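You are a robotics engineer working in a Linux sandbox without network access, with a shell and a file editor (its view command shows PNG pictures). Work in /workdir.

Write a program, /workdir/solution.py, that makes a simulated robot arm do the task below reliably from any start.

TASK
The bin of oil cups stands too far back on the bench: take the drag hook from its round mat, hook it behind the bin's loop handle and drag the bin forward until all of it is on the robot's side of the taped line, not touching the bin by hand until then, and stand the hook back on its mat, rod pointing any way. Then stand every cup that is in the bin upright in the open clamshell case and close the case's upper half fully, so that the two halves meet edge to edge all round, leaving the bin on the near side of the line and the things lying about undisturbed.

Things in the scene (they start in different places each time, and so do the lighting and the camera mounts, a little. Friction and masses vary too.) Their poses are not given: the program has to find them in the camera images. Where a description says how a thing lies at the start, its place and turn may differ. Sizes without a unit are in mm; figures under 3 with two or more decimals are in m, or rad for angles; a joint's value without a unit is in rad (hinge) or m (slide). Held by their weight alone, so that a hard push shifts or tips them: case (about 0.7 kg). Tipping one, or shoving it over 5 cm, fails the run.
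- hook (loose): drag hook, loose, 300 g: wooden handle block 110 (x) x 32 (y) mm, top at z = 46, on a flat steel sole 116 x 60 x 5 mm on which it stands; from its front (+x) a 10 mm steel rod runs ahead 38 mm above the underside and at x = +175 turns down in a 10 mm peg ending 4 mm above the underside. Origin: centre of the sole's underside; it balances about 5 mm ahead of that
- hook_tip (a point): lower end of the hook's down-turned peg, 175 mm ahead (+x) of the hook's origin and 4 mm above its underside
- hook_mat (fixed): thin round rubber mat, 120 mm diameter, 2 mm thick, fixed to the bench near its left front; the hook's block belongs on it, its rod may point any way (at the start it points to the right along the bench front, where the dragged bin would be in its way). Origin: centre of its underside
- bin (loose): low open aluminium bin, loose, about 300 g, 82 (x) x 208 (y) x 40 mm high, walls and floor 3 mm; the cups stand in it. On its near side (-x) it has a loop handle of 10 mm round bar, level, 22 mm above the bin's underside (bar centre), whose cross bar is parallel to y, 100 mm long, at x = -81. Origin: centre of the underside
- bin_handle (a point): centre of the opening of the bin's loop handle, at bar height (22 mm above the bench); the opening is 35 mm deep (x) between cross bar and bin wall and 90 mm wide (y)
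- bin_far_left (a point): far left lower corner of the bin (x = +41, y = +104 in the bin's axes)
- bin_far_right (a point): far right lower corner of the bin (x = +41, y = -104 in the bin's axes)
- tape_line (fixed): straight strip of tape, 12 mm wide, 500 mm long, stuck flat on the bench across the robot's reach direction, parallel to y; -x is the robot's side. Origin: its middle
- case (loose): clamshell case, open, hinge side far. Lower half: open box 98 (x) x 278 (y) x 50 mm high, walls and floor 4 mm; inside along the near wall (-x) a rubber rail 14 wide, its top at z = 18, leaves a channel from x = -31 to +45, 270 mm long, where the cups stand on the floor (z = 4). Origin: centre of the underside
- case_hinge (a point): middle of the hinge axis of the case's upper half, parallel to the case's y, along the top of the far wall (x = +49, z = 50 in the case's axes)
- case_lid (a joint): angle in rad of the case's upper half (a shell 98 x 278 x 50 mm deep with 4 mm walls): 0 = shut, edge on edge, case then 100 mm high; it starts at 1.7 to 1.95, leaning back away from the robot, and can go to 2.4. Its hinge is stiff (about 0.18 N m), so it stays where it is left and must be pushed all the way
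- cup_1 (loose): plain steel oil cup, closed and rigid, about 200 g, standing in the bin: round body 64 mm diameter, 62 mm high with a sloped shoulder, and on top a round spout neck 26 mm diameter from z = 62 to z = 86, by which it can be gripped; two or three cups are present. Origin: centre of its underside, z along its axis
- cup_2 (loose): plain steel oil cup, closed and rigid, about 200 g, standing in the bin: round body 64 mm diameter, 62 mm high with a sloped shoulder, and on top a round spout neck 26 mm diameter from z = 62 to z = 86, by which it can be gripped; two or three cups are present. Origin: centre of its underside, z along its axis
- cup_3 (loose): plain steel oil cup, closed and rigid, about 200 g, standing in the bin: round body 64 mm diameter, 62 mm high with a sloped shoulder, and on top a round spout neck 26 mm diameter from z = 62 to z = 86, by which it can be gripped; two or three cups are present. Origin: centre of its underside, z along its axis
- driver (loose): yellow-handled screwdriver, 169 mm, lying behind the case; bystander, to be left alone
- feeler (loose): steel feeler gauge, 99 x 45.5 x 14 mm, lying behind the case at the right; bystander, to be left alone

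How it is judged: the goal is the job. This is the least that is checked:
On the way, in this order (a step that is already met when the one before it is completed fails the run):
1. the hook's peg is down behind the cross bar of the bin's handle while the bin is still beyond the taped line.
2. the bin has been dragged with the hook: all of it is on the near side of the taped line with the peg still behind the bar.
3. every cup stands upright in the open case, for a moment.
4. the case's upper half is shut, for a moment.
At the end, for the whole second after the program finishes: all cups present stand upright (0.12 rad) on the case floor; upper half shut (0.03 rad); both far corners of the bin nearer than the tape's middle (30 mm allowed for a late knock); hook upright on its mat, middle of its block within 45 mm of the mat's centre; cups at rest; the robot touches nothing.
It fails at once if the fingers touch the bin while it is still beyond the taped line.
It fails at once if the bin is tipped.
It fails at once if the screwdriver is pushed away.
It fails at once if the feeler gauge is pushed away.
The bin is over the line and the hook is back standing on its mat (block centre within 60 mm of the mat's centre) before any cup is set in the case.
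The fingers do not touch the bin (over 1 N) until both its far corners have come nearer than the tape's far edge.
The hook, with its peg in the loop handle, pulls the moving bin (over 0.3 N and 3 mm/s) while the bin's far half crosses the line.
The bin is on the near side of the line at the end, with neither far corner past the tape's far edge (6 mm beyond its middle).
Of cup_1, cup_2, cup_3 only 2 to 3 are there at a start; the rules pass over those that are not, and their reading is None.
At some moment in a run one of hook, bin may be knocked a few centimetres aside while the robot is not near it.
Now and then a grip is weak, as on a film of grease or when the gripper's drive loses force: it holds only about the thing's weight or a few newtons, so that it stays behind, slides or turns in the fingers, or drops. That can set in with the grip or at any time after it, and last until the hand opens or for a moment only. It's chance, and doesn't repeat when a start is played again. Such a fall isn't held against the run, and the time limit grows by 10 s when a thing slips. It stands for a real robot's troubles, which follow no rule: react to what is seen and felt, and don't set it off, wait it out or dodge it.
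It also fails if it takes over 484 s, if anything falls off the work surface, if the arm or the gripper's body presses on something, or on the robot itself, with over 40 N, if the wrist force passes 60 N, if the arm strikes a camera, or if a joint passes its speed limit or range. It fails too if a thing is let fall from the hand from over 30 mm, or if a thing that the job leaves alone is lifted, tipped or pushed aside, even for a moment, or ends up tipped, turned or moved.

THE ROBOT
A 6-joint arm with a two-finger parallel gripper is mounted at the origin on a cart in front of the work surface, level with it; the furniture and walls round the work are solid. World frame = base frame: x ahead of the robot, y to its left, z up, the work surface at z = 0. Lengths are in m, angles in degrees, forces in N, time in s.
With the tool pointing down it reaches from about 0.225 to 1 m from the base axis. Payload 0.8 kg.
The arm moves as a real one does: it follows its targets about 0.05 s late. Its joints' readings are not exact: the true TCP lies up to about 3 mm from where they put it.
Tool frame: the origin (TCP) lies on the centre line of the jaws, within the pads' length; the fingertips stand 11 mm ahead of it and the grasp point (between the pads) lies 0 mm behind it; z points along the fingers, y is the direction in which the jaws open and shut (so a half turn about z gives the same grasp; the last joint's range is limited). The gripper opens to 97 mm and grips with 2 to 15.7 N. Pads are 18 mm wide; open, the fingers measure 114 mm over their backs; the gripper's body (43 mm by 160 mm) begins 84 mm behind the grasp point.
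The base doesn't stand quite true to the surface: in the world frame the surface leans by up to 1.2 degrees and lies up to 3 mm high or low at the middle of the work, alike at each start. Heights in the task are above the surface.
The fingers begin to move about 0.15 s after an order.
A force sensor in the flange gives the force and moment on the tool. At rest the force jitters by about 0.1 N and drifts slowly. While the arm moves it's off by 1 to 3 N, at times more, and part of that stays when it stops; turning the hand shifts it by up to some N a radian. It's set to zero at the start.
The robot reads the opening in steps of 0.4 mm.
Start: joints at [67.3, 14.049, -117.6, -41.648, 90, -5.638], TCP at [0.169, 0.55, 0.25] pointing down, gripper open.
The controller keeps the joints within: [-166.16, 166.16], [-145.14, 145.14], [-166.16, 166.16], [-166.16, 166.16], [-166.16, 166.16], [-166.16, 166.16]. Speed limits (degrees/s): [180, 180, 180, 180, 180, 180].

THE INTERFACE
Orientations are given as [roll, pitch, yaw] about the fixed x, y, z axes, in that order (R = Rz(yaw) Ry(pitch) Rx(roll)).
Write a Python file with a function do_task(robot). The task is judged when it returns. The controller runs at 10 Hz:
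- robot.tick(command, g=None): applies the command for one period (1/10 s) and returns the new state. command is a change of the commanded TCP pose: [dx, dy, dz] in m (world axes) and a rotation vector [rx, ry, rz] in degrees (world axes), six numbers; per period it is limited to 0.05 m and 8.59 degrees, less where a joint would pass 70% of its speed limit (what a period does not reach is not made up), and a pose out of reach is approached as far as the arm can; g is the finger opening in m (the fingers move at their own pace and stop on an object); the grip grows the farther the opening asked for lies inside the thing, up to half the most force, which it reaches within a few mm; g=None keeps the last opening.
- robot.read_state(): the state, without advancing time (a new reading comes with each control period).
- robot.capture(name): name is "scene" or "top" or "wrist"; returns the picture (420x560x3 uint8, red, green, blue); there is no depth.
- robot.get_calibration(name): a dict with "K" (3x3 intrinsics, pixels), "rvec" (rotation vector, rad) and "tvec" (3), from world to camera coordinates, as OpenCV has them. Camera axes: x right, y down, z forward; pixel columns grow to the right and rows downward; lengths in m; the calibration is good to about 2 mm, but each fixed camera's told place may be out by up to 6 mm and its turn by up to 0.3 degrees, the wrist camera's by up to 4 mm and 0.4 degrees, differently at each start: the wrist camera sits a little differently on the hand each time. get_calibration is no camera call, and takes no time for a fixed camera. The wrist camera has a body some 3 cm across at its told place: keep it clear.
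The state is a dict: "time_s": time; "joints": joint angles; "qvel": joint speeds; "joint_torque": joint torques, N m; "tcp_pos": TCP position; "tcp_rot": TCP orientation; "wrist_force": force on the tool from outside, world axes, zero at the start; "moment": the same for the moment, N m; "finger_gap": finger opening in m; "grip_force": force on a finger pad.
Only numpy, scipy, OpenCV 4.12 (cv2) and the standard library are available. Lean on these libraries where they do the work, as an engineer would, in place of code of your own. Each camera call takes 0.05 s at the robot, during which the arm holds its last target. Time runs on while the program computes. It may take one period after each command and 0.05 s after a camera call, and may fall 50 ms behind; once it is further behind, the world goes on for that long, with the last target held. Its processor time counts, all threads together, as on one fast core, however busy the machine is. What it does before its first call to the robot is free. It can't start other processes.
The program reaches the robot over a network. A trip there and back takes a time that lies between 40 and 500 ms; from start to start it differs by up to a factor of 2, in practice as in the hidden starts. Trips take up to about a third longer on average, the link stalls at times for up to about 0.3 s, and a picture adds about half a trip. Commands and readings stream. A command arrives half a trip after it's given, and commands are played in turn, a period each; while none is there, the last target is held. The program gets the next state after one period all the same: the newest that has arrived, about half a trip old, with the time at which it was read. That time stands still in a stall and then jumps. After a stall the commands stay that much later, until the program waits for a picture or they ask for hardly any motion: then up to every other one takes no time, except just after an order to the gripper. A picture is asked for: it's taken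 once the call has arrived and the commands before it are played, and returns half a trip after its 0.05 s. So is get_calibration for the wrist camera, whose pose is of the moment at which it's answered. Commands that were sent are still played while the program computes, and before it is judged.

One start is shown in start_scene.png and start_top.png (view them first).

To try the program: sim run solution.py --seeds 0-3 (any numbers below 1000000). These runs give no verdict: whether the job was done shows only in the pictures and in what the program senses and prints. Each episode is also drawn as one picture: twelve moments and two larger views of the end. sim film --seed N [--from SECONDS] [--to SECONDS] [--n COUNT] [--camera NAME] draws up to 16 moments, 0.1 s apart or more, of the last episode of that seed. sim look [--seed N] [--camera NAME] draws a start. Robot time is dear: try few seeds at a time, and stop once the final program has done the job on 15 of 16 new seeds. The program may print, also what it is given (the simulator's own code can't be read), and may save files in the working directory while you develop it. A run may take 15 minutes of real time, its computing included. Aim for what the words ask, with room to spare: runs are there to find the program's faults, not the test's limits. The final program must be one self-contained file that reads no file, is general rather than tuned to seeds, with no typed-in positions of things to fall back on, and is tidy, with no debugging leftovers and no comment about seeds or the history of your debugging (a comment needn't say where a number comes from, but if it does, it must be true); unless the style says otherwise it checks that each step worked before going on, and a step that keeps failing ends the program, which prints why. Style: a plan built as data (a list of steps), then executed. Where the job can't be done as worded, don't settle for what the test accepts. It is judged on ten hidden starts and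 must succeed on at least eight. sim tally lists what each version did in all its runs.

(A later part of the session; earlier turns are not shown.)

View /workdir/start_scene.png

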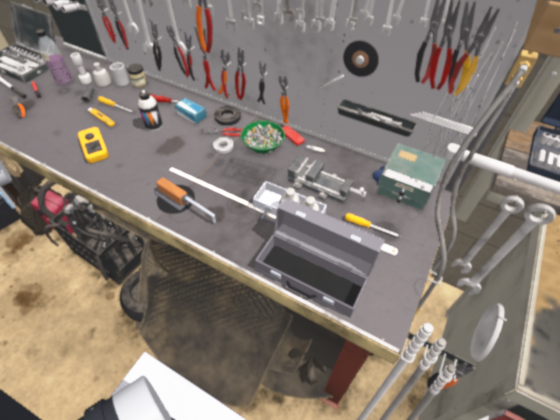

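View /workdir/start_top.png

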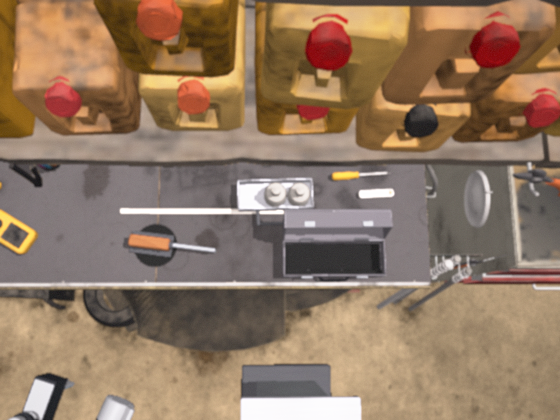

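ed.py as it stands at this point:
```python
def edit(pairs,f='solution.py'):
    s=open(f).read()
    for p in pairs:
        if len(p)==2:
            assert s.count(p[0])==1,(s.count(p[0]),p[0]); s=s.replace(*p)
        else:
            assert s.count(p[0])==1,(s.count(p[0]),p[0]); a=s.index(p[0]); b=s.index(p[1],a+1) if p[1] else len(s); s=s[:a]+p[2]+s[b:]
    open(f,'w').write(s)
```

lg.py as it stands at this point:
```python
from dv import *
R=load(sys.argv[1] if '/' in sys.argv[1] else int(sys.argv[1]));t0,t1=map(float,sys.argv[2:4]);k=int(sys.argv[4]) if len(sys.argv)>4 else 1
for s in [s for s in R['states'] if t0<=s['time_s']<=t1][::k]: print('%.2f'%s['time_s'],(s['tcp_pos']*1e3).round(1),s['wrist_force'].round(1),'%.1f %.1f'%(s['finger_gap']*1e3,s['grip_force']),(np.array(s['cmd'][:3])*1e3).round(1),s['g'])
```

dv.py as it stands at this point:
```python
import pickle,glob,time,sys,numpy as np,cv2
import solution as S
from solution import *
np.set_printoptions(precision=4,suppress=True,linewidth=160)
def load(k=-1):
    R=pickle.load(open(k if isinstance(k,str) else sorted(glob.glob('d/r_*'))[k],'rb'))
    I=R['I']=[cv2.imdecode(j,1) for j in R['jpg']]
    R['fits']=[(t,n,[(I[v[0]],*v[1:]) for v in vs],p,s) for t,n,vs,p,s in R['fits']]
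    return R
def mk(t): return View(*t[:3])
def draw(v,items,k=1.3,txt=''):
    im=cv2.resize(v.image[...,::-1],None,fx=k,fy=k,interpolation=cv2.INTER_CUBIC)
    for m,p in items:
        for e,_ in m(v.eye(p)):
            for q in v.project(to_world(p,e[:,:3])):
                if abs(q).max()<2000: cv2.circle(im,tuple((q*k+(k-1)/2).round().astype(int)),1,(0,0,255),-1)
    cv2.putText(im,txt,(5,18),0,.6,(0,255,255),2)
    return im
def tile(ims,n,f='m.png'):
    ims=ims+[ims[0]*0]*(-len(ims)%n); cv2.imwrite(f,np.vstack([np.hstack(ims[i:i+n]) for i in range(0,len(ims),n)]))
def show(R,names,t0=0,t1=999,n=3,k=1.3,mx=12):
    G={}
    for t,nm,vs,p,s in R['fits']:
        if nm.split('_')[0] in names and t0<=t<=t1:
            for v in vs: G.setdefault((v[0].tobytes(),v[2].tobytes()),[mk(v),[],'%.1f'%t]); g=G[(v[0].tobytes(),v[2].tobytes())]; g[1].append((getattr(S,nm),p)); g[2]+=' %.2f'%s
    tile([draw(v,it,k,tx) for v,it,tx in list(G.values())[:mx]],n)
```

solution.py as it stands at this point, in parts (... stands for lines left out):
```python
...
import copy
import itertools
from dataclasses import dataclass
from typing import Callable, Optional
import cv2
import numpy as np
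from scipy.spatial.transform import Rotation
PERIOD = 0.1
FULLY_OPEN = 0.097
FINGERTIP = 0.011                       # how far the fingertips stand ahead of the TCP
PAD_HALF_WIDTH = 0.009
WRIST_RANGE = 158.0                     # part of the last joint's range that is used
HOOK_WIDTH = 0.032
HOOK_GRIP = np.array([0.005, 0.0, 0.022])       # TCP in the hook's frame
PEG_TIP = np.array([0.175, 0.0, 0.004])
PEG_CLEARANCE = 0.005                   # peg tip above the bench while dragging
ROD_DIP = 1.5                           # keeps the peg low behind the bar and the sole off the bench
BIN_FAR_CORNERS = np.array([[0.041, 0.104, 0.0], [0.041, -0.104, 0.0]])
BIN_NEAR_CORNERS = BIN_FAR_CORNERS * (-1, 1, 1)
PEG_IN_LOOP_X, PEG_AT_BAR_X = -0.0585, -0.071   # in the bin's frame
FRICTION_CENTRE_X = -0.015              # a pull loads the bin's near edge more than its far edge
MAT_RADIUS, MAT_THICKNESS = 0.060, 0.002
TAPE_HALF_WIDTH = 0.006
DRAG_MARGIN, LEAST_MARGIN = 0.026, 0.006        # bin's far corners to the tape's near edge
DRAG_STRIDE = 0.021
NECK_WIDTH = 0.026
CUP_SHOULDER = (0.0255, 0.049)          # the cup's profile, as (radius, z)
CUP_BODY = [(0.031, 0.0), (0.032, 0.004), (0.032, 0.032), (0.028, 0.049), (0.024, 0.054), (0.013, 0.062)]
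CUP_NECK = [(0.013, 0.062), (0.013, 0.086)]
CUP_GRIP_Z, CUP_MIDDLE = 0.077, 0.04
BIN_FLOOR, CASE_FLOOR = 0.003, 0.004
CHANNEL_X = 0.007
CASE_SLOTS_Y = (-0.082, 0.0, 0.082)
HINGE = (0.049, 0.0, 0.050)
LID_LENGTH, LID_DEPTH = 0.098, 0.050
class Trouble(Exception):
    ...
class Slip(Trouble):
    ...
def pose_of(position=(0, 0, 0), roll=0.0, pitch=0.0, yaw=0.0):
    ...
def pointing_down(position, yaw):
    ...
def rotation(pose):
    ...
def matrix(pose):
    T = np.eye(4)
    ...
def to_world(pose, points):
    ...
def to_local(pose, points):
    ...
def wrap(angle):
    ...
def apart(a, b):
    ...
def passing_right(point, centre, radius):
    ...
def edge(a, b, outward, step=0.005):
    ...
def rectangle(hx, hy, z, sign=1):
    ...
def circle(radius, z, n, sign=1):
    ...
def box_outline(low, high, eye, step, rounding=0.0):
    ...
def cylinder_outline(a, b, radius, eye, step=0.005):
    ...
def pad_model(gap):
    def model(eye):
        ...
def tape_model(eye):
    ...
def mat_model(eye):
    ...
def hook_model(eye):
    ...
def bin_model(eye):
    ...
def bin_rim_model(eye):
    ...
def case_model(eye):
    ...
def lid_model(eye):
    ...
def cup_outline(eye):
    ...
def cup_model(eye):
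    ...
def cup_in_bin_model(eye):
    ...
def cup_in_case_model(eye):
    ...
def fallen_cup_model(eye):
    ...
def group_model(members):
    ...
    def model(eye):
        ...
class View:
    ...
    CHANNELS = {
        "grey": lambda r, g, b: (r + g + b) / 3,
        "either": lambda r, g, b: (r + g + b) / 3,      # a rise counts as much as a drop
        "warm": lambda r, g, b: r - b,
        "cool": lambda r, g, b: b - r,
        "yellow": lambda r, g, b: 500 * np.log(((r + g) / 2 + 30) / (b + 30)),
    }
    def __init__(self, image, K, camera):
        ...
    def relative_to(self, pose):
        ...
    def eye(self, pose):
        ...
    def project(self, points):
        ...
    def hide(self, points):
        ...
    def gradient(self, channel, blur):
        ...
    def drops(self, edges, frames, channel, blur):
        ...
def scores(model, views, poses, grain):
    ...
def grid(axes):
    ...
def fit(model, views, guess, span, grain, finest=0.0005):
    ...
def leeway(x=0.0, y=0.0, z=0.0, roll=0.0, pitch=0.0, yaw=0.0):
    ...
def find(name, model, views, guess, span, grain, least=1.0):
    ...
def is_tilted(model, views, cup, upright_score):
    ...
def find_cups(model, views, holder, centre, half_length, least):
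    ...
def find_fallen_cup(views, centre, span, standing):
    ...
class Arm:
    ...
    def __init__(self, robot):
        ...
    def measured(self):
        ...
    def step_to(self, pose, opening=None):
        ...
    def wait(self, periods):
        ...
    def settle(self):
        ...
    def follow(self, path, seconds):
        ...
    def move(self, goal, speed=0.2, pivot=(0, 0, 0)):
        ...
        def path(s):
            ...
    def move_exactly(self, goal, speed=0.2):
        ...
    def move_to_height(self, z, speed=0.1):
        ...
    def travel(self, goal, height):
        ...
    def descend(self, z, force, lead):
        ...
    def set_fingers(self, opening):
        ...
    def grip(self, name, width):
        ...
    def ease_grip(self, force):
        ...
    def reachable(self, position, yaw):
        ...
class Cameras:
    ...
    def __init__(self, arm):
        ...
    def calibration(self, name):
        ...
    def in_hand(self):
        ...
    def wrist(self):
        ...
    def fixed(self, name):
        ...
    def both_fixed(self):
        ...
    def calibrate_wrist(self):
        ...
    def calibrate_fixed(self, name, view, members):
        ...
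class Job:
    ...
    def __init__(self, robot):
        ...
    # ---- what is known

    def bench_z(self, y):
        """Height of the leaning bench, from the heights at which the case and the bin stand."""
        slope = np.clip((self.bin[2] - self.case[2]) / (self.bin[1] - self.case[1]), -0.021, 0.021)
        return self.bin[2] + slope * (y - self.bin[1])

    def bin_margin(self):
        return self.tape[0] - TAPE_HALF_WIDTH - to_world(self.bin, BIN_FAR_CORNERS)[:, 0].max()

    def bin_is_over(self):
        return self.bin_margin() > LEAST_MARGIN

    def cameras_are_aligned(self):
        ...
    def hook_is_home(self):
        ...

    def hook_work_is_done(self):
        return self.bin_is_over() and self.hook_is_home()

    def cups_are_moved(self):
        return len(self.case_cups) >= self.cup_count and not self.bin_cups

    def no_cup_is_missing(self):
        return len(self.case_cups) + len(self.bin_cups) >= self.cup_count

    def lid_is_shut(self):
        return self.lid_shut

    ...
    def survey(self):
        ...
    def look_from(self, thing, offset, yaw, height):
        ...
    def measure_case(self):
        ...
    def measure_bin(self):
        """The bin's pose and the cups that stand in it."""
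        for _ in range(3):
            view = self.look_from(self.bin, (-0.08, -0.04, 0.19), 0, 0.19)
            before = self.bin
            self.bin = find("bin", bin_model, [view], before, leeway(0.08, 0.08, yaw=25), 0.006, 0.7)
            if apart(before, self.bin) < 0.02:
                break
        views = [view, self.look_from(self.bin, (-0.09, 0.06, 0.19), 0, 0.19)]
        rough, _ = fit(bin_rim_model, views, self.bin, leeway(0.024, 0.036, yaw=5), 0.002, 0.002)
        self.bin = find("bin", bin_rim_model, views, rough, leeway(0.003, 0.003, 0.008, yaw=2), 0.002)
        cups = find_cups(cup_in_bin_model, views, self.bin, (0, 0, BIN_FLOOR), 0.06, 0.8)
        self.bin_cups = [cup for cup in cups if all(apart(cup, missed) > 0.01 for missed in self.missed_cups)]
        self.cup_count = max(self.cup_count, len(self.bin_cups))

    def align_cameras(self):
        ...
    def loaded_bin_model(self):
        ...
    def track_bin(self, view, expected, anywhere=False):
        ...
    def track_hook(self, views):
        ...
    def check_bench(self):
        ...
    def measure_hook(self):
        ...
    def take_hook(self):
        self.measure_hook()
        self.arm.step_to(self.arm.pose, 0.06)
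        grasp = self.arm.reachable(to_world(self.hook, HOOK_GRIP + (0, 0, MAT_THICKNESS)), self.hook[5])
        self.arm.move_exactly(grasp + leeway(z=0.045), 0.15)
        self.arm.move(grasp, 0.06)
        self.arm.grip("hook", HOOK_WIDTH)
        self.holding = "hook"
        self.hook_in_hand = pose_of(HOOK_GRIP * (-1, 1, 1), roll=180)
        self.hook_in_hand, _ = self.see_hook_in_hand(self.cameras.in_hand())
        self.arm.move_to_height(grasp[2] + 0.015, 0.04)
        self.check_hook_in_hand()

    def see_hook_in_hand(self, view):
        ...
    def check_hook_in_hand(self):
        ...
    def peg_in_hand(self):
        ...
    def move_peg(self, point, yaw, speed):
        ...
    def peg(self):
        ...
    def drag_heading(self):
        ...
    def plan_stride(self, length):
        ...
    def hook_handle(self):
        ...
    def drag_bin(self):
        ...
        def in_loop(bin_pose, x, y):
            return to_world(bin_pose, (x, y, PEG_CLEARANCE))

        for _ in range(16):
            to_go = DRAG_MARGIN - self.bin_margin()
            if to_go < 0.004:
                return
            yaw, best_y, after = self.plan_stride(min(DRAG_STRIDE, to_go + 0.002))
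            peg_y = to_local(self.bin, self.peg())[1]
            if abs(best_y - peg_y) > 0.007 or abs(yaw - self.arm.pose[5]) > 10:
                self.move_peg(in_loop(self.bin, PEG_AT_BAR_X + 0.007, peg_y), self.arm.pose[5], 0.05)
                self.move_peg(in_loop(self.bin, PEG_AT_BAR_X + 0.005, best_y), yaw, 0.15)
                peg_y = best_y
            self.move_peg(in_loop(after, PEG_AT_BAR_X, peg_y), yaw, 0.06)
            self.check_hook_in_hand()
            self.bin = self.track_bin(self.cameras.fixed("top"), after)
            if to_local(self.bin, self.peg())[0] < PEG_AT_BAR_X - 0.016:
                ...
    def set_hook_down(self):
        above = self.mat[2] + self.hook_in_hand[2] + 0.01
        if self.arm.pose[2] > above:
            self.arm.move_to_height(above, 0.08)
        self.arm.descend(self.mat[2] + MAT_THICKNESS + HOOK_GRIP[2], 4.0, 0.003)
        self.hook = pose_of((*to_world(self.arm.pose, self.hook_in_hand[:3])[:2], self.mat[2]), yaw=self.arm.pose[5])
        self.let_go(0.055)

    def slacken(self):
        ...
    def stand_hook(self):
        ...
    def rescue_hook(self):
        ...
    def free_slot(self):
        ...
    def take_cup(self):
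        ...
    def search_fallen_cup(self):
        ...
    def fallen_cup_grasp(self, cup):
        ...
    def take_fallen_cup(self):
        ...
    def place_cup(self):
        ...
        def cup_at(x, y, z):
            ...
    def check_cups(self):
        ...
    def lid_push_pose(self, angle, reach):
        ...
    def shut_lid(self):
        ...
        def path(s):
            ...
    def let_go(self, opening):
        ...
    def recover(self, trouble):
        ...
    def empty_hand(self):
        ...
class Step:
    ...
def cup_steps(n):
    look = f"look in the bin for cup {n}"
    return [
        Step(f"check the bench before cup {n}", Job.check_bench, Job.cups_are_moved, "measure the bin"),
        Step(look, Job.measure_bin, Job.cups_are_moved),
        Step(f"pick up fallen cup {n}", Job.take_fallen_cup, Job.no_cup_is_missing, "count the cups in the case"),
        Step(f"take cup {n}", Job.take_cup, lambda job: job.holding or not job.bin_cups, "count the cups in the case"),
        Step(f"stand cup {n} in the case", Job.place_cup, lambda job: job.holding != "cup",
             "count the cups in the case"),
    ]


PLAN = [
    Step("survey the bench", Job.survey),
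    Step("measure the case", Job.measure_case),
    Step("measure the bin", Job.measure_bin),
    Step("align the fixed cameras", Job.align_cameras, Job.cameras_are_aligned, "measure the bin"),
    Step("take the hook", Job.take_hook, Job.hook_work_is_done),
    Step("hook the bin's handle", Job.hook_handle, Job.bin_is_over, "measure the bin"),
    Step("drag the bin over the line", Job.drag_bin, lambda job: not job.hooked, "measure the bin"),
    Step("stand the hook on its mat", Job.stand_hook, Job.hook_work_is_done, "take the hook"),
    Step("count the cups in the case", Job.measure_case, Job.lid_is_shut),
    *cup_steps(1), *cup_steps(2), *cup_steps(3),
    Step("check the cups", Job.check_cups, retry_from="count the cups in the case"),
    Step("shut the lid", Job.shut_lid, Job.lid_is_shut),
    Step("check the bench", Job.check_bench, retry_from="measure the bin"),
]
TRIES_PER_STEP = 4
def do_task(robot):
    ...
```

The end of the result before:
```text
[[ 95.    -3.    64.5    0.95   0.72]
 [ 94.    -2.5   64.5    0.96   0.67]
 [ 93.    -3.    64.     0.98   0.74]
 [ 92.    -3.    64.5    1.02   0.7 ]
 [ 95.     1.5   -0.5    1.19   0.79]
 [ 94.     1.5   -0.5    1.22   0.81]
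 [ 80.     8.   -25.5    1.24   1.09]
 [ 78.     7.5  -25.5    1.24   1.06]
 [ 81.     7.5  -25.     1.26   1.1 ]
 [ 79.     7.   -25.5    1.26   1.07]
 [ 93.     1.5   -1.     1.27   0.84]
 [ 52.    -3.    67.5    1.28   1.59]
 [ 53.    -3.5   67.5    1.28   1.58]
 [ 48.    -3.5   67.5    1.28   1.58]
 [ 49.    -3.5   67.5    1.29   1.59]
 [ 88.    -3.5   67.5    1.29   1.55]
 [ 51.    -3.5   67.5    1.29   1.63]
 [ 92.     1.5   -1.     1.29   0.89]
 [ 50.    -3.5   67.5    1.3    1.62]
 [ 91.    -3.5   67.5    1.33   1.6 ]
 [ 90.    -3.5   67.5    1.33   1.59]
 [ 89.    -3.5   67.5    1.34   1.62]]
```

```bash
cd /workdir && python3 - <<'E'
from ed import edit
edit([
('(0, 0, BIN_FLOOR), 0.06, 0.8)','(0, 0, BIN_FLOOR), 0.06, 0.75)'),
('max(self.cup_count, len(self.bin_cups))','max(self.cup_count, len(self.bin_cups) + len(self.case_cups))'),
('''    def no_cup_is_missing(self):''','''    def case_is_full(self):
        return len(self.case_cups) >= len(CASE_SLOTS_Y)

    def no_cup_is_missing(self):'''),
('''    look = f"look in the bin for cup {n}"
''',''),
('Job.check_bench, Job.cups_are_moved, "measure the bin")','Job.check_bench, Job.case_is_full, "measure the bin")'),
('Step(look, Job.measure_bin, Job.cups_are_moved)','Step(f"look in the bin for cup {n}", Job.measure_bin, Job.case_is_full)'),
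])
E
cat > hookslip.txt <<'E'

_n=[0]; _rng=np.random.default_rng(); _k=_rng.integers(1,4)
_P2=Job.plan_stride
def _p2(self,l):
    if self.hooked:
        _n[0]+=1
        if _n[0]==_k: self.arm.ease_grip(3.3); print('INJECT weak',self.arm.state['time_s'],self.arm.state['grip_force'])
    return _P2(self,l)
Job.plan_stride=_p2
E
cat solution.py harness.txt hookslip.txt > dbg.py; sim run dbg.py --seeds 20-22 > a.txt 2>&1;  grep -E "^seed|peaks|trouble|Giv|Done|END|pkl|Trace|Error|eased|INJECT|usage|fallen cup" a.txt
```

```text
seed 20: ran (97.57 s, 9.28 s of it while the program computed)
  peaks (forces smoothed over 0.04 s; joint_speed as a share of its limit): {'wrist_N': 5.63, 'joint_speed': 0.51}
      28.3 s    trouble: the hook slipped 15 mm in the fingers
    INJECT weak 57.3 0.0
      58.0 s    trouble: the hook slipped 24 mm in the fingers
      80.9 s    trouble: cannot make out the hook (score 1.50)
      86.4 s    trouble: cannot make out the hook (score 1.50)
      90.8 s    trouble: cannot make out the hook (score 1.50)
    Giving up: 'take the hook' keeps failing: cannot make out the hook (score 1.50)
    END margin -0.014 hook-mat 0.059 bin [ 0.6113  0.224  -0.0005  2.0204] case [ 0.5625 -0.086  -0.004   0.3693] cups []
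    d/r_1799221176118.pkl
seed 21: ran (204.02 s, 5.54 s of it while the program computed)
  peaks (forces smoothed over 0.04 s; joint_speed as a share of its limit): {'wrist_N': 17.34, 'joint_speed': 0.54}
    INJECT weak 40.7417 1.9817114621400833
      41.4 s    trouble: the hook slipped 6 mm in the fingers
    Done: bin over the line, hook on its mat, cups in the shut case.
    END margin 0.026 hook-mat 0.004 bin [ 0.5779  0.1734 -0.0005 -6.234 ] case [ 0.527  -0.214  -0.007  -5.5391] cups [array([ 0.0065, -0.0815]), array([ 0.0075, -0.0005])]
    d/r_1799221251451.pkl
seed 22: ran (296.57 s, 9.33 s of it while the program computed)
  peaks (forces smoothed over 0.04 s; joint_speed as a share of its limit): {'wrist_N': 16.29, 'joint_speed': 0.51}
    INJECT weak 41.8917 3.201364316046238
      42.8 s    trouble: the hook slipped 12 mm in the fingers
     228.1 s    trouble: the thing slipped out of the fingers
    Done: bin over the line, hook on its mat, cups in the shut case.
    END margin 0.021 hook-mat 0.004 bin [ 0.5915  0.106  -0.0015 -0.5777] case [ 0.583  -0.1745 -0.0075  2.4003] cups [array([0.0065, 0.    ]), array([ 0.0065, -0.0825]), array([0.006 , 0.0825])]
    d/r_1799221364273.pkl
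seed 20 drawn, picture: /workdir/pics/film_56_20.png
seed 21 drawn, picture: /workdir/pics/film_56_21.png
seed 22 drawn, picture: /workdir/pics/film_56_22.png
```

```bash
cd /workdir && awk '/^seed 20: ran/,/80.9/' a.txt | awk '/take the hook/,0'| cut -c1-170 | grep -v cup_in; python3 lg.py d/r_1799221176118.pkl 26 30 3;python3 lg.py d/r_1799221176118.pkl 51 58 3; awk '/^seed 21: ran/,/count the cups/' a.txt | awk '/INJECT/,0'| cut -c1-170 | grep -v cup_in;  awk '/^seed 22: ran/,/count the cups/' a.txt | awk '/INJECT/,0'| cut -c1-170 | grep -v cup_in; awk '/^seed 22: ran/,0' a.txt | grep -E "^ +[0-9.]+ s"
```

```text
      16.8 s  take the hook
            hook_model [  0.531    0.4565   0.0014   0.       0.     -92.6894] 2.67 (0.1s)
            hook_model [  0.534    0.4595   0.0014   0.       0.     -92.5269] 3.02 (0.1s)
            hook_model [  0.5295   0.4565   0.0014   0.       0.     -92.3647] 2.62 (0.4s)
            mat_model [0.54   0.464  0.0014 0.     0.     0.    ] 1.41 (0.0s)
            hook_model [ -0.0035   0.       0.0225 180.       0.       0.    ] 2.07 (0.1s)
            hook_model [ -0.002    0.       0.0305 180.       0.       0.3243] 1.64 (0.0s)
            hook_model [ -0.003    0.       0.0375 180.       0.       0.    ] 2.25 (0.0s)
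      28.3 s    trouble: the hook slipped 15 mm in the fingers
            descend goal 0.0254 at 0.0406 contact True F [  3.6 -10.9  -2.8]
      34.4 s  take the hook
            hook_model [  0.5324   0.4545   0.0014   0.       0.     -92.8512] 2.36 (0.1s)
            hook_model [  0.5349   0.4595   0.0014   0.       0.     -92.6884] 3.01 (0.1s)
            hook_model [  0.5304   0.456    0.0014   0.       0.     -92.364 ] 2.62 (0.4s)
            mat_model [0.5395 0.464  0.0014 0.     0.     0.    ] 1.36 (0.0s)
            hook_model [ -0.0045   0.       0.0225 180.       0.       0.    ] 2.05 (0.1s)
            hook_model [ -0.0045   0.       0.0225 180.       0.       0.1622] 2.02 (0.1s)
      43.7 s  hook the bin's handle
            stride bin [ 0.6522  0.2193 -0.1212] peg [-0.1297  0.0611] hand [-0.0045  0.0225  0.1622] F [  4.5 -10.9  -3.4] -> yaw -0 b 0.018 after [ 0.6313  0.2193 -0.05
            hook_model [ -0.0045   0.       0.0225 180.       0.       0.3243] 1.97 (0.1s)
            bin_model [ 0.6522  0.2193 -0.001   0.      0.     -0.1212] 2.38 (0.0s)
            group_model [ 0.6537  0.2188 -0.001   0.      0.     -0.6058] 1.98 (0.1s)
            group_model [ 0.6537  0.2188 -0.001   0.      0.     -0.6058] 1.98 (0.1s)
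            group_model [ 0.0015 -0.0005  0.      0.      0.      0.    ] 1.96 (0.0s)
            hook_model [ -0.0045   0.       0.0225 180.       0.       0.3243] 1.83 (0.1s)
      50.4 s  drag the bin over the line
            stride bin [ 0.6522  0.2193 -0.1212] peg [-0.0585  0.0181] hand [-0.0045  0.0225  0.3243] F [ 6.6 -2.6 -2.8] -> yaw -0 b 0.018 after [ 0.6313  0.2193 -0.0576]
            hook_model [ -0.004    0.       0.023  180.       0.       0.6487] 1.79 (0.1s)
            group_model [ 0.6323  0.2218 -0.001   0.      0.      0.4271] 1.92 (0.1s)
            stride bin [0.6323 0.2218 0.4271] peg [-0.0714  0.0152] hand [-0.004   0.023   0.6487] F [10.9 -4.  -3.6] -> yaw -0 b 0.018 after [0.6112 0.2217 0.2029]
            hook_model [ -0.004    0.       0.023  180.       0.       0.6487] 1.67 (0.1s)
            group_model [ 0.6117  0.2232 -0.001   0.      0.      1.6569] 1.96 (0.1s)
    INJECT weak 57.3 0.0
            stride bin [0.6117 0.2232 1.6569] peg [-0.0711  0.0155] hand [-0.004   0.023   0.6487] F [ 6.8 -2.5 -0.1] -> yaw -0 b 0.019 after [0.5904 0.223  0.787 ]
            hook_model [  0.002    0.       0.029  180.       0.      -1.7839] 0.57 (0.0s)
            hook_model [ -0.0015   0.       0.047  180.       0.       2.1082] 0.68 (0.1s)
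      58.0 s    trouble: the hook slipped 24 mm in the fingers
            descend goal 0.0254 at 0.0262 contact False F [  4.6 -10.7   0.1]
      73.7 s  measure the bin
            bin_model [ 0.6113  0.224  -0.001   0.      0.      2.0204] 2.90 (0.1s)
            bin_rim_model [ 0.6113  0.224  -0.001   0.      0.      2.0204] 2.66 (0.2s)
            bin_rim_model [ 0.6113  0.224  -0.0005  0.      0.      2.0204] 2.84 (0.0s)
            group_model [ 0.0015 -0.0013  0.0665  1.2975  0.      0.    ] 1.34 (0.4s)
            group_model [ 0.      0.0605  0.071  12.7601 14.      0.    ] 1.03 (0.4s)
      80.9 s  take the hook
26.53 [528.9 451.8  26.1] [  4.3 -10.6  -0.4] 32.1 7.8 [0. 0. 0.] None
26.81 [528.9 451.8  26.1] [  3.6 -10.7  -0.1] 32.1 7.8 [0. 0. 0.] None
27.73 [528.9 451.8  26.1] [  3.1 -10.3  -0.2] 32.1 7.8 [0.  0.  2.7] None
28.09 [528.9 451.8  26.1] [ 3.3 -9.8 -0.3] 32.1 7.8 [0.  0.  2.7] None
29.06 [529.6 451.9  41.9] [  4.1 -10.4  -3. ] 32.1 7.8 [0. 0. 0.] None
29.76 [529.6 451.9  41.9] [  3.4 -10.2  -1.5] 32.1 7.8 [ 0.   0.  -0.8] None
51.18 [423.3 238.3  27. ] [ 6.6 -2.9 -2.9] 32.1 7.8 [-1.3 -0.   0. ] None
51.50 [423.3 238.3  27. ] [ 6.4 -2.8 -2.8] 32.1 7.8 [-6.4 -0.  -0. ] None
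51.79 [413.4 236.6  26. ] [ 6.9 -2.5 -2.7] 32.1 7.8 [-3.6 -0.   0. ] None
53.33 [390.2 238.6  27.5] [ 9.9 -4.1 -3.7] 32.1 7.9 [-1.4  0.   0. ] None
53.59 [390.2 238.6  27.5] [10.2 -3.9 -3.8] 32.1 7.9 [-5.2  0.1  0. ] None
53.92 [385.1 239.   27.7] [11.1 -3.8 -3.7] 32.1 7.8 [0. 0. 0.] None
55.59 [369.4 239.   27.7] [10.8 -3.  -2.9] 32.1 7.8 [0. 0. 0.] None
56.26 [369.4 239.   27.6] [10.4 -3.  -3. ] 32.1 3.6 [0. 0. 0.] None
56.62 [369.4 239.   27.6] [10.5 -2.7 -3.3] 32.1 3.6 [0. 0. 0.] None
57.30 [369.3 239.1  27.6] [ 6.8 -2.5 -0.1] 32.1 0.0 [0. 0. 0.] None
57.62 [369.3 239.1  27.6] [ 6.4 -2.7  0.3] 32.1 0.0 [-5.2  0.2  0. ] None
57.91 [365.5 238.7  27.7] [ 6.7 -2.8 -0.5] 32.1 0.0 [-1.4  0.1  0. ] None
    INJECT weak 40.7417 1.9817114621400833
            stride bin [ 0.6683  0.1858 -3.591 ] peg [-0.0729 -0.0213] hand [-0.0045  0.024  -0.1622] F [ 1.3 -1.8 -2.7] -> yaw -0 b -0.020 after [ 0.6467  0.1863 -1.7057
            hook_model [  0.0005   0.       0.028  180.       0.      -0.6486] 2.27 (0.1s)
            hook_model [  0.0005   0.       0.028  180.       0.      -0.6486] 2.27 (0.1s)
      41.4 s    trouble: the hook slipped 6 mm in the fingers
            descend goal 0.0265 at 0.0378 contact True F [-5.4 -4.4  6.2]
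      50.1 s  measure the bin
            bin_model [ 0.6559  0.2023 -0.0005  0.      0.     -4.318 ] 2.00 (0.1s)
            bin_model [ 0.6552  0.1944 -0.0005  0.      0.     -4.318 ] 2.24 (0.1s)
            bin_rim_model [ 0.6552  0.1844 -0.0005  0.      0.     -4.318 ] 2.68 (0.2s)
            bin_rim_model [ 0.6547  0.1844 -0.0005  0.      0.     -4.318 ] 2.99 (0.0s)
            group_model [ 0.001  -0.067   0.065   0.6487  0.      0.    ] 1.78 (0.4s)
            group_model [0.     0.0005 0.0695 0.6487 0.6487 0.    ] 1.90 (0.2s)
      58.8 s  take the hook
            hook_model [  0.5386   0.3189   0.0025   0.       0.     -68.4388] 1.63 (0.1s)
            hook_model [  0.5396   0.3184   0.0025   0.       0.     -67.2999] 2.85 (0.1s)
            hook_model [  0.5386   0.3154   0.0025   0.       0.     -67.6243] 2.72 (0.4s)
            hook_model [ -0.0055   0.       0.027  180.       0.      -0.1622] 2.16 (0.0s)
            hook_model [ -0.005    0.       0.027  180.       0.       0.1622] 2.15 (0.0s)
      68.9 s  hook the bin's handle
            stride bin [ 0.6547  0.1844 -4.318 ] peg [-0.0474 -0.0347] hand [-0.005   0.027   0.1622] F [-1.6 -2.4 -3.7] -> yaw -0 b -0.020 after [ 0.6329  0.1851 -2.051 
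            hook_model [ -0.005    0.       0.027  180.       0.       0.1622] 2.10 (0.0s)
            bin_model [ 0.6547  0.1844 -0.0005  0.      0.     -4.318 ] 2.30 (0.0s)
            group_model [ 0.6547  0.1844 -0.0005  0.      0.     -4.5574] 2.11 (0.1s)
            group_model [ 0.6547  0.1844 -0.0005  0.      0.     -4.5574] 2.11 (0.1s)
            group_model [0. 0. 0. 0. 0. 0.] 2.11 (0.0s)
            hook_model [ -0.006    0.       0.029  180.       0.      -0.3243] 2.19 (0.0s)
      74.3 s  drag the bin over the line
            stride bin [ 0.6547  0.1844 -4.318 ] peg [-0.0596 -0.019 ] hand [-0.006   0.029  -0.3243] F [-0.1 -1.5 -2.4] -> yaw -0 b -0.020 after [ 0.6329  0.1851 -2.051 
            hook_model [ -0.006    0.       0.0285 180.       0.      -0.3243] 2.15 (0.0s)
            group_model [ 0.6369  0.1836 -0.0005  0.      0.     -6.5994] 2.16 (0.1s)
            stride bin [ 0.6369  0.1836 -6.5994] peg [-0.0734 -0.0235] hand [-0.006   0.0285 -0.3243] F [ 4.6 -1.4 -2.9] -> yaw -0 b -0.021 after [ 0.6149  0.1846 -3.1347
            hook_model [ -0.0055   0.       0.028  180.       0.      -0.4865] 2.13 (0.0s)
            group_model [ 0.6189  0.1806 -0.0005  0.      0.     -6.7255] 1.97 (0.1s)
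            stride bin [ 0.6189  0.1806 -6.7255] peg [-0.0734 -0.0239] hand [-0.0055  0.028  -0.4865] F [ 5.2 -1.2 -3.5] -> yaw -0 b -0.021 after [ 0.5968  0.1816 -3.1946
            hook_model [ -0.006    0.       0.0295 180.       0.      -0.8108] 2.21 (0.0s)
            group_model [ 0.5963  0.1776 -0.0005  0.      0.     -2.7158] 1.93 (0.1s)
            stride bin [ 0.5963  0.1776 -2.7158] peg [-0.0714 -0.0183] hand [-0.006   0.0295 -0.8108] F [ 4.2 -0.9 -3.3] -> yaw -0 b -0.020 after [ 0.5821  0.1779 -1.7703
            hook_model [ -0.006    0.       0.0295 180.       0.      -0.6487] 2.24 (0.1s)
            group_model [ 0.5861  0.1764 -0.0005  0.      0.     -6.3186] 2.26 (0.1s)
            stride bin [ 0.5861  0.1764 -6.3186] peg [-0.0734 -0.0233] hand [-0.006   0.0295 -0.6487] F [ 4.3 -0.8 -1.9] -> yaw -0 b -0.021 after [ 0.5756  0.1768 -4.7371
            hook_model [ -0.006    0.       0.0295 180.       0.      -0.6487] 2.24 (0.0s)
            group_model [ 0.5786  0.1748 -0.0005  0.      0.     -6.4128] 2.27 (0.1s)
      83.1 s  stand the hook on its mat
            descend goal 0.0265 at 0.0296 contact True F [-2.8 -6.6  7.8]
      96.9 s  count the cups in the case
    INJECT weak 41.8917 3.201364316046238
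            stride bin [ 0.6675  0.1069 -0.727 ] peg [-0.059  0.   ] hand [-0.006   0.0255 -0.1622] F [-0.2  2.  -2.1] -> yaw -0 b -0.000 after [ 0.6465  0.107  -0.3453]
            hook_model [ -0.0125   0.       0.0335 180.       0.      -1.946 ] 1.81 (0.1s)
            hook_model [ -0.013    0.       0.035  180.       0.      -2.1082] 1.81 (0.1s)
      42.8 s    trouble: the hook slipped 12 mm in the fingers
            descend goal 0.0276 at 0.0324 contact True F [0.1 1.9 6. ]
      56.2 s  measure the bin
            bin_model [ 0.6671  0.1073 -0.0005  0.      0.     -0.727 ] 3.04 (0.1s)
            bin_rim_model [ 0.6671  0.1073 -0.0005  0.      0.     -0.727 ] 2.75 (0.1s)
            bin_rim_model [ 0.6671  0.1073 -0.001   0.      0.     -0.727 ] 2.98 (0.0s)
            group_model [-0.003  -0.0685  0.0643  0.      0.      0.    ] 2.11 (0.2s)
            group_model [ 0.0005  0.066   0.065   1.2401 -0.62    0.    ] 2.06 (0.3s)
            group_model [-0.001   0.001   0.0665  0.     -0.6487  0.    ] 2.07 (0.4s)
      63.8 s  take the hook
            hook_model [  0.5075   0.2663   0.0036   0.       0.     -67.6303] 2.74 (0.1s)
            hook_model [  0.507    0.2623   0.0036   0.       0.     -67.6282] 2.90 (0.1s)
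            hook_model [  0.506    0.2633   0.0036   0.       0.     -66.655 ] 2.74 (0.4s)
            hook_model [ -0.006    0.       0.0285 180.       0.      -0.1622] 2.27 (0.1s)
            hook_model [ -0.0055   0.       0.028  180.       0.       0.    ] 2.28 (0.1s)
      75.6 s  hook the bin's handle
            stride bin [ 0.6671  0.1073 -0.727 ] peg [-0.0919 -0.0053] hand [-0.0055  0.028   0.    ] F [-0.   1.2  1.2] -> yaw -0 b -0.001 after [ 0.6461  0.1073 -0.3453
            hook_model [ -0.0055   0.       0.0285 180.       0.       0.    ] 2.17 (0.0s)
            bin_model [ 0.6591  0.1073 -0.001   0.      0.     -0.727 ] 2.33 (0.0s)
            group_model [ 0.6676  0.1073 -0.001   0.      0.     -1.6764] 2.00 (0.1s)
            group_model [ 0.6676  0.1073 -0.001   0.      0.     -1.6764] 2.00 (0.1s)
            group_model [ 0.0005 -0.0005  0.      0.      0.      0.    ] 1.95 (0.0s)
            hook_model [ -0.0075   0.       0.03   180.       0.      -0.6487] 2.22 (0.1s)
      82.0 s  drag the bin over the line
            stride bin [ 0.6671  0.1073 -0.727 ] peg [-0.0605  0.0014] hand [-0.0075  0.03   -0.6487] F [-0.3  2.2 -2.5] -> yaw -0 b -0.001 after [ 0.6461  0.1073 -0.3453
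            hook_model [ -0.0065   0.       0.029  180.       0.      -0.4865] 2.17 (0.0s)
            group_model [ 0.6541  0.1073 -0.001   0.      0.     -1.2947] 2.05 (0.1s)
            stride bin [ 0.6541  0.1073 -1.2947] peg [-0.078  -0.0005] hand [-0.0065  0.029  -0.4865] F [ 0.7  2.7 -2.2] -> yaw -0 b -0.001 after [ 0.6331  0.1075 -0.615 
            hook_model [ -0.006    0.       0.0285 180.       0.      -0.4865] 2.15 (0.1s)
            group_model [ 0.6406  0.107  -0.001   0.      0.     -1.0897] 2.03 (0.1s)
            stride bin [ 0.6406  0.107  -1.0897] peg [-0.078  -0.0007] hand [-0.006   0.0285 -0.4865] F [ 6.8  2.1 -3.1] -> yaw -0 b -0.001 after [ 0.6196  0.1072 -0.5176
            hook_model [ -0.006    0.       0.0295 180.       0.      -0.4865] 2.13 (0.0s)
            group_model [ 0.6276  0.1067 -0.001   0.      0.     -1.467 ] 2.07 (0.1s)
            stride bin [ 0.6276  0.1067 -1.467 ] peg [-0.079  -0.0016] hand [-0.006   0.0295 -0.4865] F [ 6.3  2.6 -3.6] -> yaw -0 b -0.001 after [ 0.6066  0.1069 -0.6968
            hook_model [ -0.006    0.       0.0295 180.       0.      -0.4865] 2.14 (0.0s)
            group_model [ 0.6161  0.1064 -0.001   0.      0.     -0.6968] 1.86 (0.1s)
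            stride bin [ 0.6161  0.1064 -0.6968] peg [-0.0805 -0.0012] hand [-0.006   0.0295 -0.4865] F [ 6.9  2.2 -3.9] -> yaw -0 b -0.001 after [ 0.5951  0.1065 -0.331 
            hook_model [ -0.006    0.       0.0295 180.       0.      -0.4865] 2.15 (0.0s)
            group_model [ 0.6021  0.106  -0.001   0.      0.     -0.5684] 1.72 (0.1s)
            stride bin [ 0.6021  0.106  -0.5684] peg [-0.078 -0.001] hand [-0.006   0.0295 -0.4865] F [ 6.7  2.7 -2.6] -> yaw -0 b -0.001 after [ 0.585   0.106  -0.3247]
            hook_model [ -0.006    0.       0.0295 180.       0.      -0.4865] 2.19 (0.0s)
            group_model [ 0.593   0.106  -0.001   0.      0.     -0.7994] 2.11 (0.1s)
            stride bin [ 0.593   0.106  -0.7994] peg [-0.079  -0.0017] hand [-0.006   0.0295 -0.4865] F [ 7.   2.5 -2.6] -> yaw -0 b -0.001 after [ 0.5846  0.1061 -0.6312
            hook_model [ -0.006    0.       0.0295 180.       0.      -0.4865] 2.19 (0.0s)
            group_model [ 0.5926  0.1061 -0.001   0.      0.     -0.6312] 2.12 (0.1s)
            stride bin [ 0.5926  0.1061 -0.6312] peg [-0.079  -0.0018] hand [-0.006   0.0295 -0.4865] F [ 7.   2.  -2.9] -> yaw -0 b -0.001 after [ 0.5849  0.1061 -0.5098
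            hook_model [ -0.006    0.       0.0295 180.       0.      -0.4865] 2.19 (0.0s)
            group_model [ 0.5924  0.1061 -0.001   0.      0.     -0.7471] 2.11 (0.1s)
            stride bin [ 0.5924  0.1061 -0.7471] peg [-0.0785 -0.0022] hand [-0.006   0.0295 -0.4865] F [ 6.8  2.1 -3.2] -> yaw -0 b -0.001 after [ 0.5846  0.1062 -0.6031
            hook_model [ -0.006    0.       0.0295 180.       0.      -0.4865] 2.19 (0.0s)
            group_model [ 0.5926  0.1062 -0.001   0.      0.     -0.8405] 2.12 (0.1s)
            stride bin [ 0.5926  0.1062 -0.8405] peg [-0.079  -0.0026] hand [-0.006   0.0295 -0.4865] F [ 7.   2.2 -3.3] -> yaw -0 b -0.001 after [ 0.5845  0.1062 -0.6688
            hook_model [ -0.006    0.       0.0295 180.       0.      -0.4865] 2.18 (0.0s)
            group_model [ 0.5925  0.1057 -0.001   0.      0.     -0.6688] 2.12 (0.1s)
            stride bin [ 0.5925  0.1057 -0.6688] peg [-0.079  -0.0022] hand [-0.006   0.0295 -0.4865] F [ 7.   2.1 -3.3] -> yaw -0 b -0.001 after [ 0.5848  0.1057 -0.5403
            hook_model [ -0.006    0.       0.0295 180.       0.      -0.4865] 2.18 (0.0s)
            group_model [ 0.5923  0.1057 -0.001   0.      0.     -0.7776] 2.12 (0.1s)
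            stride bin [ 0.5923  0.1057 -0.7776] peg [-0.0785 -0.0026] hand [-0.006   0.0295 -0.4865] F [ 6.6  2.4 -2.8] -> yaw -0 b -0.001 after [ 0.5846  0.1058 -0.628 
            hook_model [ -0.006    0.       0.0295 180.       0.      -0.4865] 2.18 (0.1s)
            group_model [ 0.5921  0.1058 -0.001   0.      0.     -0.628 ] 2.12 (0.1s)
            stride bin [ 0.5921  0.1058 -0.628 ] peg [-0.0785 -0.0027] hand [-0.006   0.0295 -0.4865] F [ 6.9  2.4 -3. ] -> yaw -0 b -0.001 after [ 0.5849  0.1058 -0.5145
            hook_model [ -0.006    0.       0.0295 180.       0.      -0.4865] 2.18 (0.1s)
            group_model [ 0.5924  0.1058 -0.001   0.      0.     -0.7519] 2.12 (0.1s)
            stride bin [ 0.5924  0.1058 -0.7519] peg [-0.0785 -0.0031] hand [-0.006   0.0295 -0.4865] F [ 6.6  2.  -3. ] -> yaw -0 b -0.001 after [ 0.5846  0.1058 -0.6067
            hook_model [ -0.006    0.       0.0295 180.       0.      -0.4865] 2.18 (0.0s)
            group_model [ 0.5921  0.1058 -0.001   0.      0.     -0.6067] 2.12 (0.1s)
            stride bin [ 0.5921  0.1058 -0.6067] peg [-0.0785 -0.0032] hand [-0.006   0.0295 -0.4865] F [ 6.6  2.2 -3. ] -> yaw -0 b -0.001 after [ 0.5849  0.1059 -0.4969
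            hook_model [ -0.006    0.       0.0295 180.       0.      -0.4865] 2.18 (0.1s)
            group_model [ 0.5924  0.1059 -0.001   0.      0.     -0.7343] 2.12 (0.1s)
            stride bin [ 0.5924  0.1059 -0.7343] peg [-0.0785 -0.0036] hand [-0.006   0.0295 -0.4865] F [ 6.   1.9 -3.1] -> yaw -0 b -0.001 after [ 0.5847  0.1059 -0.5924
            hook_model [ -0.006    0.       0.03   180.       0.      -0.4865] 2.18 (0.0s)
            group_model [ 0.5922  0.1059 -0.001   0.      0.     -0.5924] 2.13 (0.1s)
     115.7 s  stand the hook on its mat
            descend goal 0.0276 at 0.0307 contact True F [-5.1 -4.5 11.4]
     130.8 s  count the cups in the case
       0.0 s  survey the bench
       0.0 s  measure the case
      11.9 s  measure the bin
      19.4 s  align the fixed cameras
      19.4 s  take the hook
      32.0 s  hook the bin's handle
      39.8 s  drag the bin over the line
      42.8 s    trouble: the hook slipped 12 mm in the fingers
      56.2 s  measure the bin
      63.8 s  take the hook
      75.6 s  hook the bin's handle
      82.0 s  drag the bin over the line
     115.7 s  stand the hook on its mat
     130.8 s  count the cups in the case
     139.1 s  check the bench before cup 1
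     139.8 s  look in the bin for cup 1
     147.8 s  take cup 1
     155.7 s  stand cup 1 in the case
     175.6 s  check the bench before cup 2
     176.4 s  look in the bin for cup 2
     184.5 s  take cup 2
     192.3 s  stand cup 2 in the case
     211.6 s  check the bench before cup 3
     212.6 s  look in the bin for cup 3
     220.7 s  take cup 3
     228.1 s    trouble: the thing slipped out of the fingers
     230.8 s  count the cups in the case
     237.6 s  check the bench before cup 1
     238.6 s  look in the bin for cup 1
     246.5 s  take cup 1
     254.5 s  stand cup 1 in the case
     274.1 s  check the cups
     274.1 s  shut the lid
     293.0 s  check the bench
```

```bash
cd /workdir && python3 - <<'E'
from dv import *
R=load('d/r_1799221364273.pkl'); st=R['states']
c=st[0]['tcp_pos'].copy(); last=-9
for i,s in enumerate(st):
    c=c+np.array(s['cmd'][:3])
    if i>3 and s['time_s']-last>4 and all(np.abs(x['cmd']).max()<1e-9 for x in st[i-1:i+1]) and np.abs(s['qvel']).max()<.5 and s['time_s']<135:
        last=s['time_s']; print('%.1f'%last,((c-s['tcp_pos'])*1e3).round(1),(s['tcp_pos']*1e3).round(),s['tcp_rot'].round(1))
F=[f for f in R['fits'] if f[1]=='hook_model' and f[3][3]>170]
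tile([draw(mk(f[2][0]),[(hook_model,f[3])],1.2,'%.1f'%f[0]) for f in (F[2],F[-2])],2)
E
```

View /workdir/m.png

```text
8.6 [-0.2 -0.4 -0.7] [ 578. -148.  206.] [180.   -0.1  92. ]
15.4 [-0.2 -0.8 -0.8] [574.  66. 191.] [180.   -0.1  -1.4]
21.7 [-0.6 -0.4 -0.8] [578. 168. 191.] [180.   -0.1  -0.7]
26.1 [-0.2 -0.5 -0.8] [580. 306. 154.] [ 180.    -0.1 -118.5]
30.2 [ 0.6 -0.6 -0.1] [579. 312.  28.] [ 179.9   -0.2 -117.8]
40.9 [ 0.3 -0.1 -0.3] [439. 107.  27.] [180.    1.5  -0. ]
48.0 [ 0.1 -0.4 -0.6] [507. 259.  49.] [179.9   1.4 -66.8]
53.5 [-0.7 -0.8  1.2] [507. 259.  32.] [-179.9    1.4  -66.8]
59.7 [ 0.1 -0.5 -0.7] [587.  68. 190.] [180.   -0.1  -0.7]
63.8 [-0.3 -1.  -1. ] [578. 169. 191.] [180.   -0.1  -0.7]
69.6 [-0.2 -0.4 -0.8] [511. 253. 154.] [180.   -0.1 -67.6]
73.7 [ 0.4 -0.1 -0.2] [508. 259.  28.] [179.9  -0.1 -66.7]
123.4 [-0.1 -0.5 -0.5] [593. 320.  45.] [180.   -0.1   0. ]
127.7 [-0.4 -0.4 -0.3] [594. 320.  31.] [180.   -0.2  -0. ]
```

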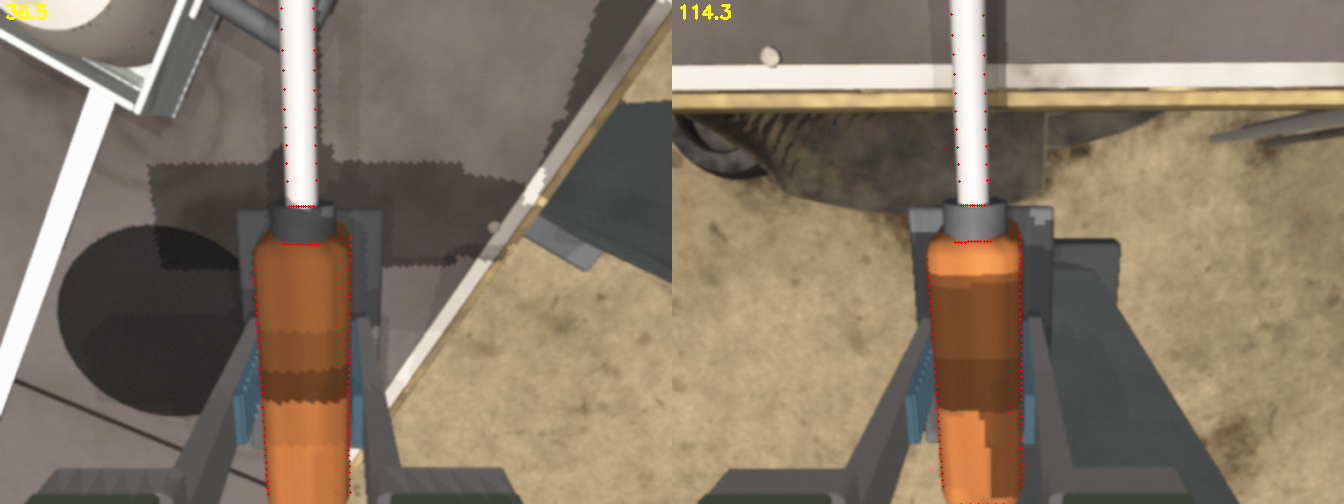

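```bash
cd /workdir && python3 - <<'E'
from ed import edit
edit([
('''        grasp = self.arm.reachable(to_world(self.hook, HOOK_GRIP + (0, 0, MAT_THICKNESS)), self.hook[5])
''','''        grasp = self.arm.reachable(to_world(self.hook, HOOK_GRIP), self.hook[5])
        grasp[2] = self.floor_z(self.hook) + HOOK_GRIP[2]
'''),
('''    def bin_margin(self):''','''    def floor_z(self, place):
        """Height of the mat or of the bare bench, whichever lies under place."""
        return self.bench_z(place[1]) + (MAT_THICKNESS if apart(place, self.mat) < MAT_RADIUS else 0.0)

    def bin_margin(self):'''),
('''        self.arm.descend(self.mat[2] + MAT_THICKNESS + HOOK_GRIP[2], 4.0, 0.003)''','''        self.arm.descend(self.floor_z(self.arm.pose) + HOOK_GRIP[2], 4.0, 0.003)'''),
('''            peg_y = to_local(self.bin, self.peg())[1]
''','''            peg_x, peg_y, _ = to_local(self.bin, self.peg())
            bar_x = np.clip(peg_x, PEG_AT_BAR_X - 0.008, PEG_AT_BAR_X)      # where the peg is seen to bear
'''),
('in_loop(self.bin, PEG_AT_BAR_X + 0.007, peg_y)','in_loop(self.bin, bar_x + 0.007, peg_y)'),
('in_loop(self.bin, PEG_AT_BAR_X + 0.005, best_y)','in_loop(self.bin, bar_x + 0.005, best_y)'),
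('in_loop(after, PEG_AT_BAR_X, peg_y)','in_loop(after, bar_x, peg_y)'),
('< PEG_AT_BAR_X - 0.016:','< PEG_AT_BAR_X - 0.018:'),
])
E
awk 'length>120' solution.py; python3 - <<'E'
import re
s=open('/workdir/solution.py').read()
for n in set(re.findall(r'def (\w+)',s))|set(re.findall(r'^([A-Z_]+)\b',s,re.M))|set(re.findall(r'\b([A-Z][A-Z_]{3,})\b',s)):
    if len(re.findall(r'\b'+n+r'\b',s))<2: print('unused',n)
E
cat solution.py harness.txt > dbg.py; sim run dbg.py --seeds 20,23-29 > a.txt 2>&1;  grep -E "^seed|peaks|trouble|Giv|Done|END|pkl|Trace|Error|fallen cup" a.txt
```

```text
unused INTER_LINEAR
unused do_task
seed 20: ran (155.29 s, 4.8 s of it while the program computed)
  peaks (forces smoothed over 0.04 s; joint_speed as a share of its limit): {'wrist_N': 17.55, 'joint_speed': 0.53}
    Done: bin over the line, hook on its mat, cups in the shut case.
    END margin 0.026 hook-mat 0.001 bin [ 0.5694  0.2264 -0.0005  3.139 ] case [ 0.5625 -0.0855 -0.004   0.3693] cups [array([ 0.007, -0.002]), array([ 0.006, -0.083])]
    d/r_1799221565591.pkl
seed 23: ran (237.97 s, 6.17 s of it while the program computed)
  peaks (forces smoothed over 0.04 s; joint_speed as a share of its limit): {'wrist_N': 17.9, 'joint_speed': 0.54}
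      30.5 s    trouble: the hook slipped 15 mm in the fingers
     148.6 s    trouble: the thing slipped out of the fingers
    Done: bin over the line, hook on its mat, cups in the shut case.
    END margin 0.029 hook-mat 0.003 bin [ 0.5818  0.1013 -0.0015 -1.2546] case [ 0.526  -0.217  -0.0065 -5.3544] cups [array([0.0075, 0.    ]), array([ 0.008, -0.083])]
    d/r_1799221655388.pkl
seed 24: ran (233.91 s, 7.14 s of it while the program computed)
  peaks (forces smoothed over 0.04 s; joint_speed as a share of its limit): {'wrist_N': 13.9, 'joint_speed': 0.53}
      70.2 s    trouble: the hook is off its mat
    Done: bin over the line, hook on its mat, cups in the shut case.
    END margin 0.028 hook-mat 0.002 bin [ 0.5791  0.1314 -0.0015 -0.1079] case [ 0.582  -0.193  -0.008   0.3693] cups [array([ 0.0055, -0.0005]), array([0.0055, 0.082 ]), array([ 0.006, -0.083])]
    d/r_1799221665364.pkl
seed 25: ran (162.08 s, 4.56 s of it while the program computed)
  peaks (forces smoothed over 0.04 s; joint_speed as a share of its limit): {'wrist_N': 15.07, 'joint_speed': 0.52}
    Done: bin over the line, hook on its mat, cups in the shut case.
    END margin 0.025 hook-mat 0.001 bin [ 0.5754  0.1688 -0.0005 -1.2566] case [ 0.6005 -0.104  -0.0055 -1.6617] cups [array([ 0.0055, -0.002 ]), array([ 0.007 , -0.0835])]
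    d/r_1799221582911.pkl
seed 26: ran (108.89 s, 2.5 s of it while the program computed)
  peaks (forces smoothed over 0.04 s; joint_speed as a share of its limit): {'wrist_N': 12.42, 'joint_speed': 0.49}
      82.2 s    trouble: cannot make out the case (score 0.30)
      89.8 s    trouble: cannot make out the case (score 0.30)
      97.3 s    trouble: cannot make out the case (score 0.30)
     104.8 s    trouble: cannot make out the case (score 0.31)
    Giving up: 'count the cups in the case' keeps failing: cannot make out the case (score 0.31)
    END margin 0.028 hook-mat 0.000 bin [ 0.5582  0.1874 -0.002  12.3534] case [ 0.522  -0.091  -0.0055  2.5849] cups []
    d/r_1799221694536.pkl
seed 27: ran (193.87 s, 6.28 s of it while the program computed)
  peaks (forces smoothed over 0.04 s; joint_speed as a share of its limit): {'wrist_N': 16.44, 'joint_speed': 0.52}
    Done: bin over the line, hook on its mat, cups in the shut case.
    END margin 0.028 hook-mat 0.001 bin [ 0.5834  0.1417 -0.0005 -0.2264] case [ 0.5315 -0.151  -0.0055 -2.2156] cups [array([ 0.007 , -0.0005]), array([ 0.0075, -0.081 ]), array([0.0075, 0.082 ])]
    d/r_1799221786640.pkl
seed 28: ran (191.07 s, 5.08 s of it while the program computed)
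  peaks (forces smoothed over 0.04 s; joint_speed as a share of its limit): {'wrist_N': 18.3, 'joint_speed': 0.51}
      28.7 s    trouble: the hook slipped 15 mm in the fingers
    Done: bin over the line, hook on its mat, cups in the shut case.
    END margin 0.027 hook-mat 0.005 bin [ 0.5686  0.1448 -0.0005 -4.74  ] case [ 0.612  -0.1265 -0.0065 -6.4623] cups [array([ 0.007 , -0.0815]), array([0.007, 0.   ])]
    d/r_1799221855449.pkl
seed 29: ran (188.7 s, 4.47 s of it while the program computed)
  peaks (forces smoothed over 0.04 s; joint_speed as a share of its limit): {'wrist_N': 14.61, 'joint_speed': 0.53}
    Done: bin over the line, hook on its mat, cups in the shut case.
    END margin 0.030 hook-mat 0.002 bin [ 0.5597  0.2113 -0.0005  5.0341] case [ 0.603  -0.104  -0.0065 -2.9542] cups [array([ 0.0065, -0.0825]), array([ 0.006 , -0.0015])]
    d/r_1799221852075.pkl
seed 20 drawn, picture: /workdir/pics/film_64_20.png
seed 23 drawn, picture: /workdir/pics/film_64_23.png
seed 24 drawn, picture: /workdir/pics/film_64_24.png
seed 25 drawn, picture: /workdir/pics/film_64_25.png
seed 26 drawn, picture: /workdir/pics/film_64_26.png
seed 27 drawn, picture: /workdir/pics/film_64_27.png
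seed 28 drawn, picture: /workdir/pics/film_64_28.png
seed 29 drawn, picture: /workdir/pics/film_64_29.png
```

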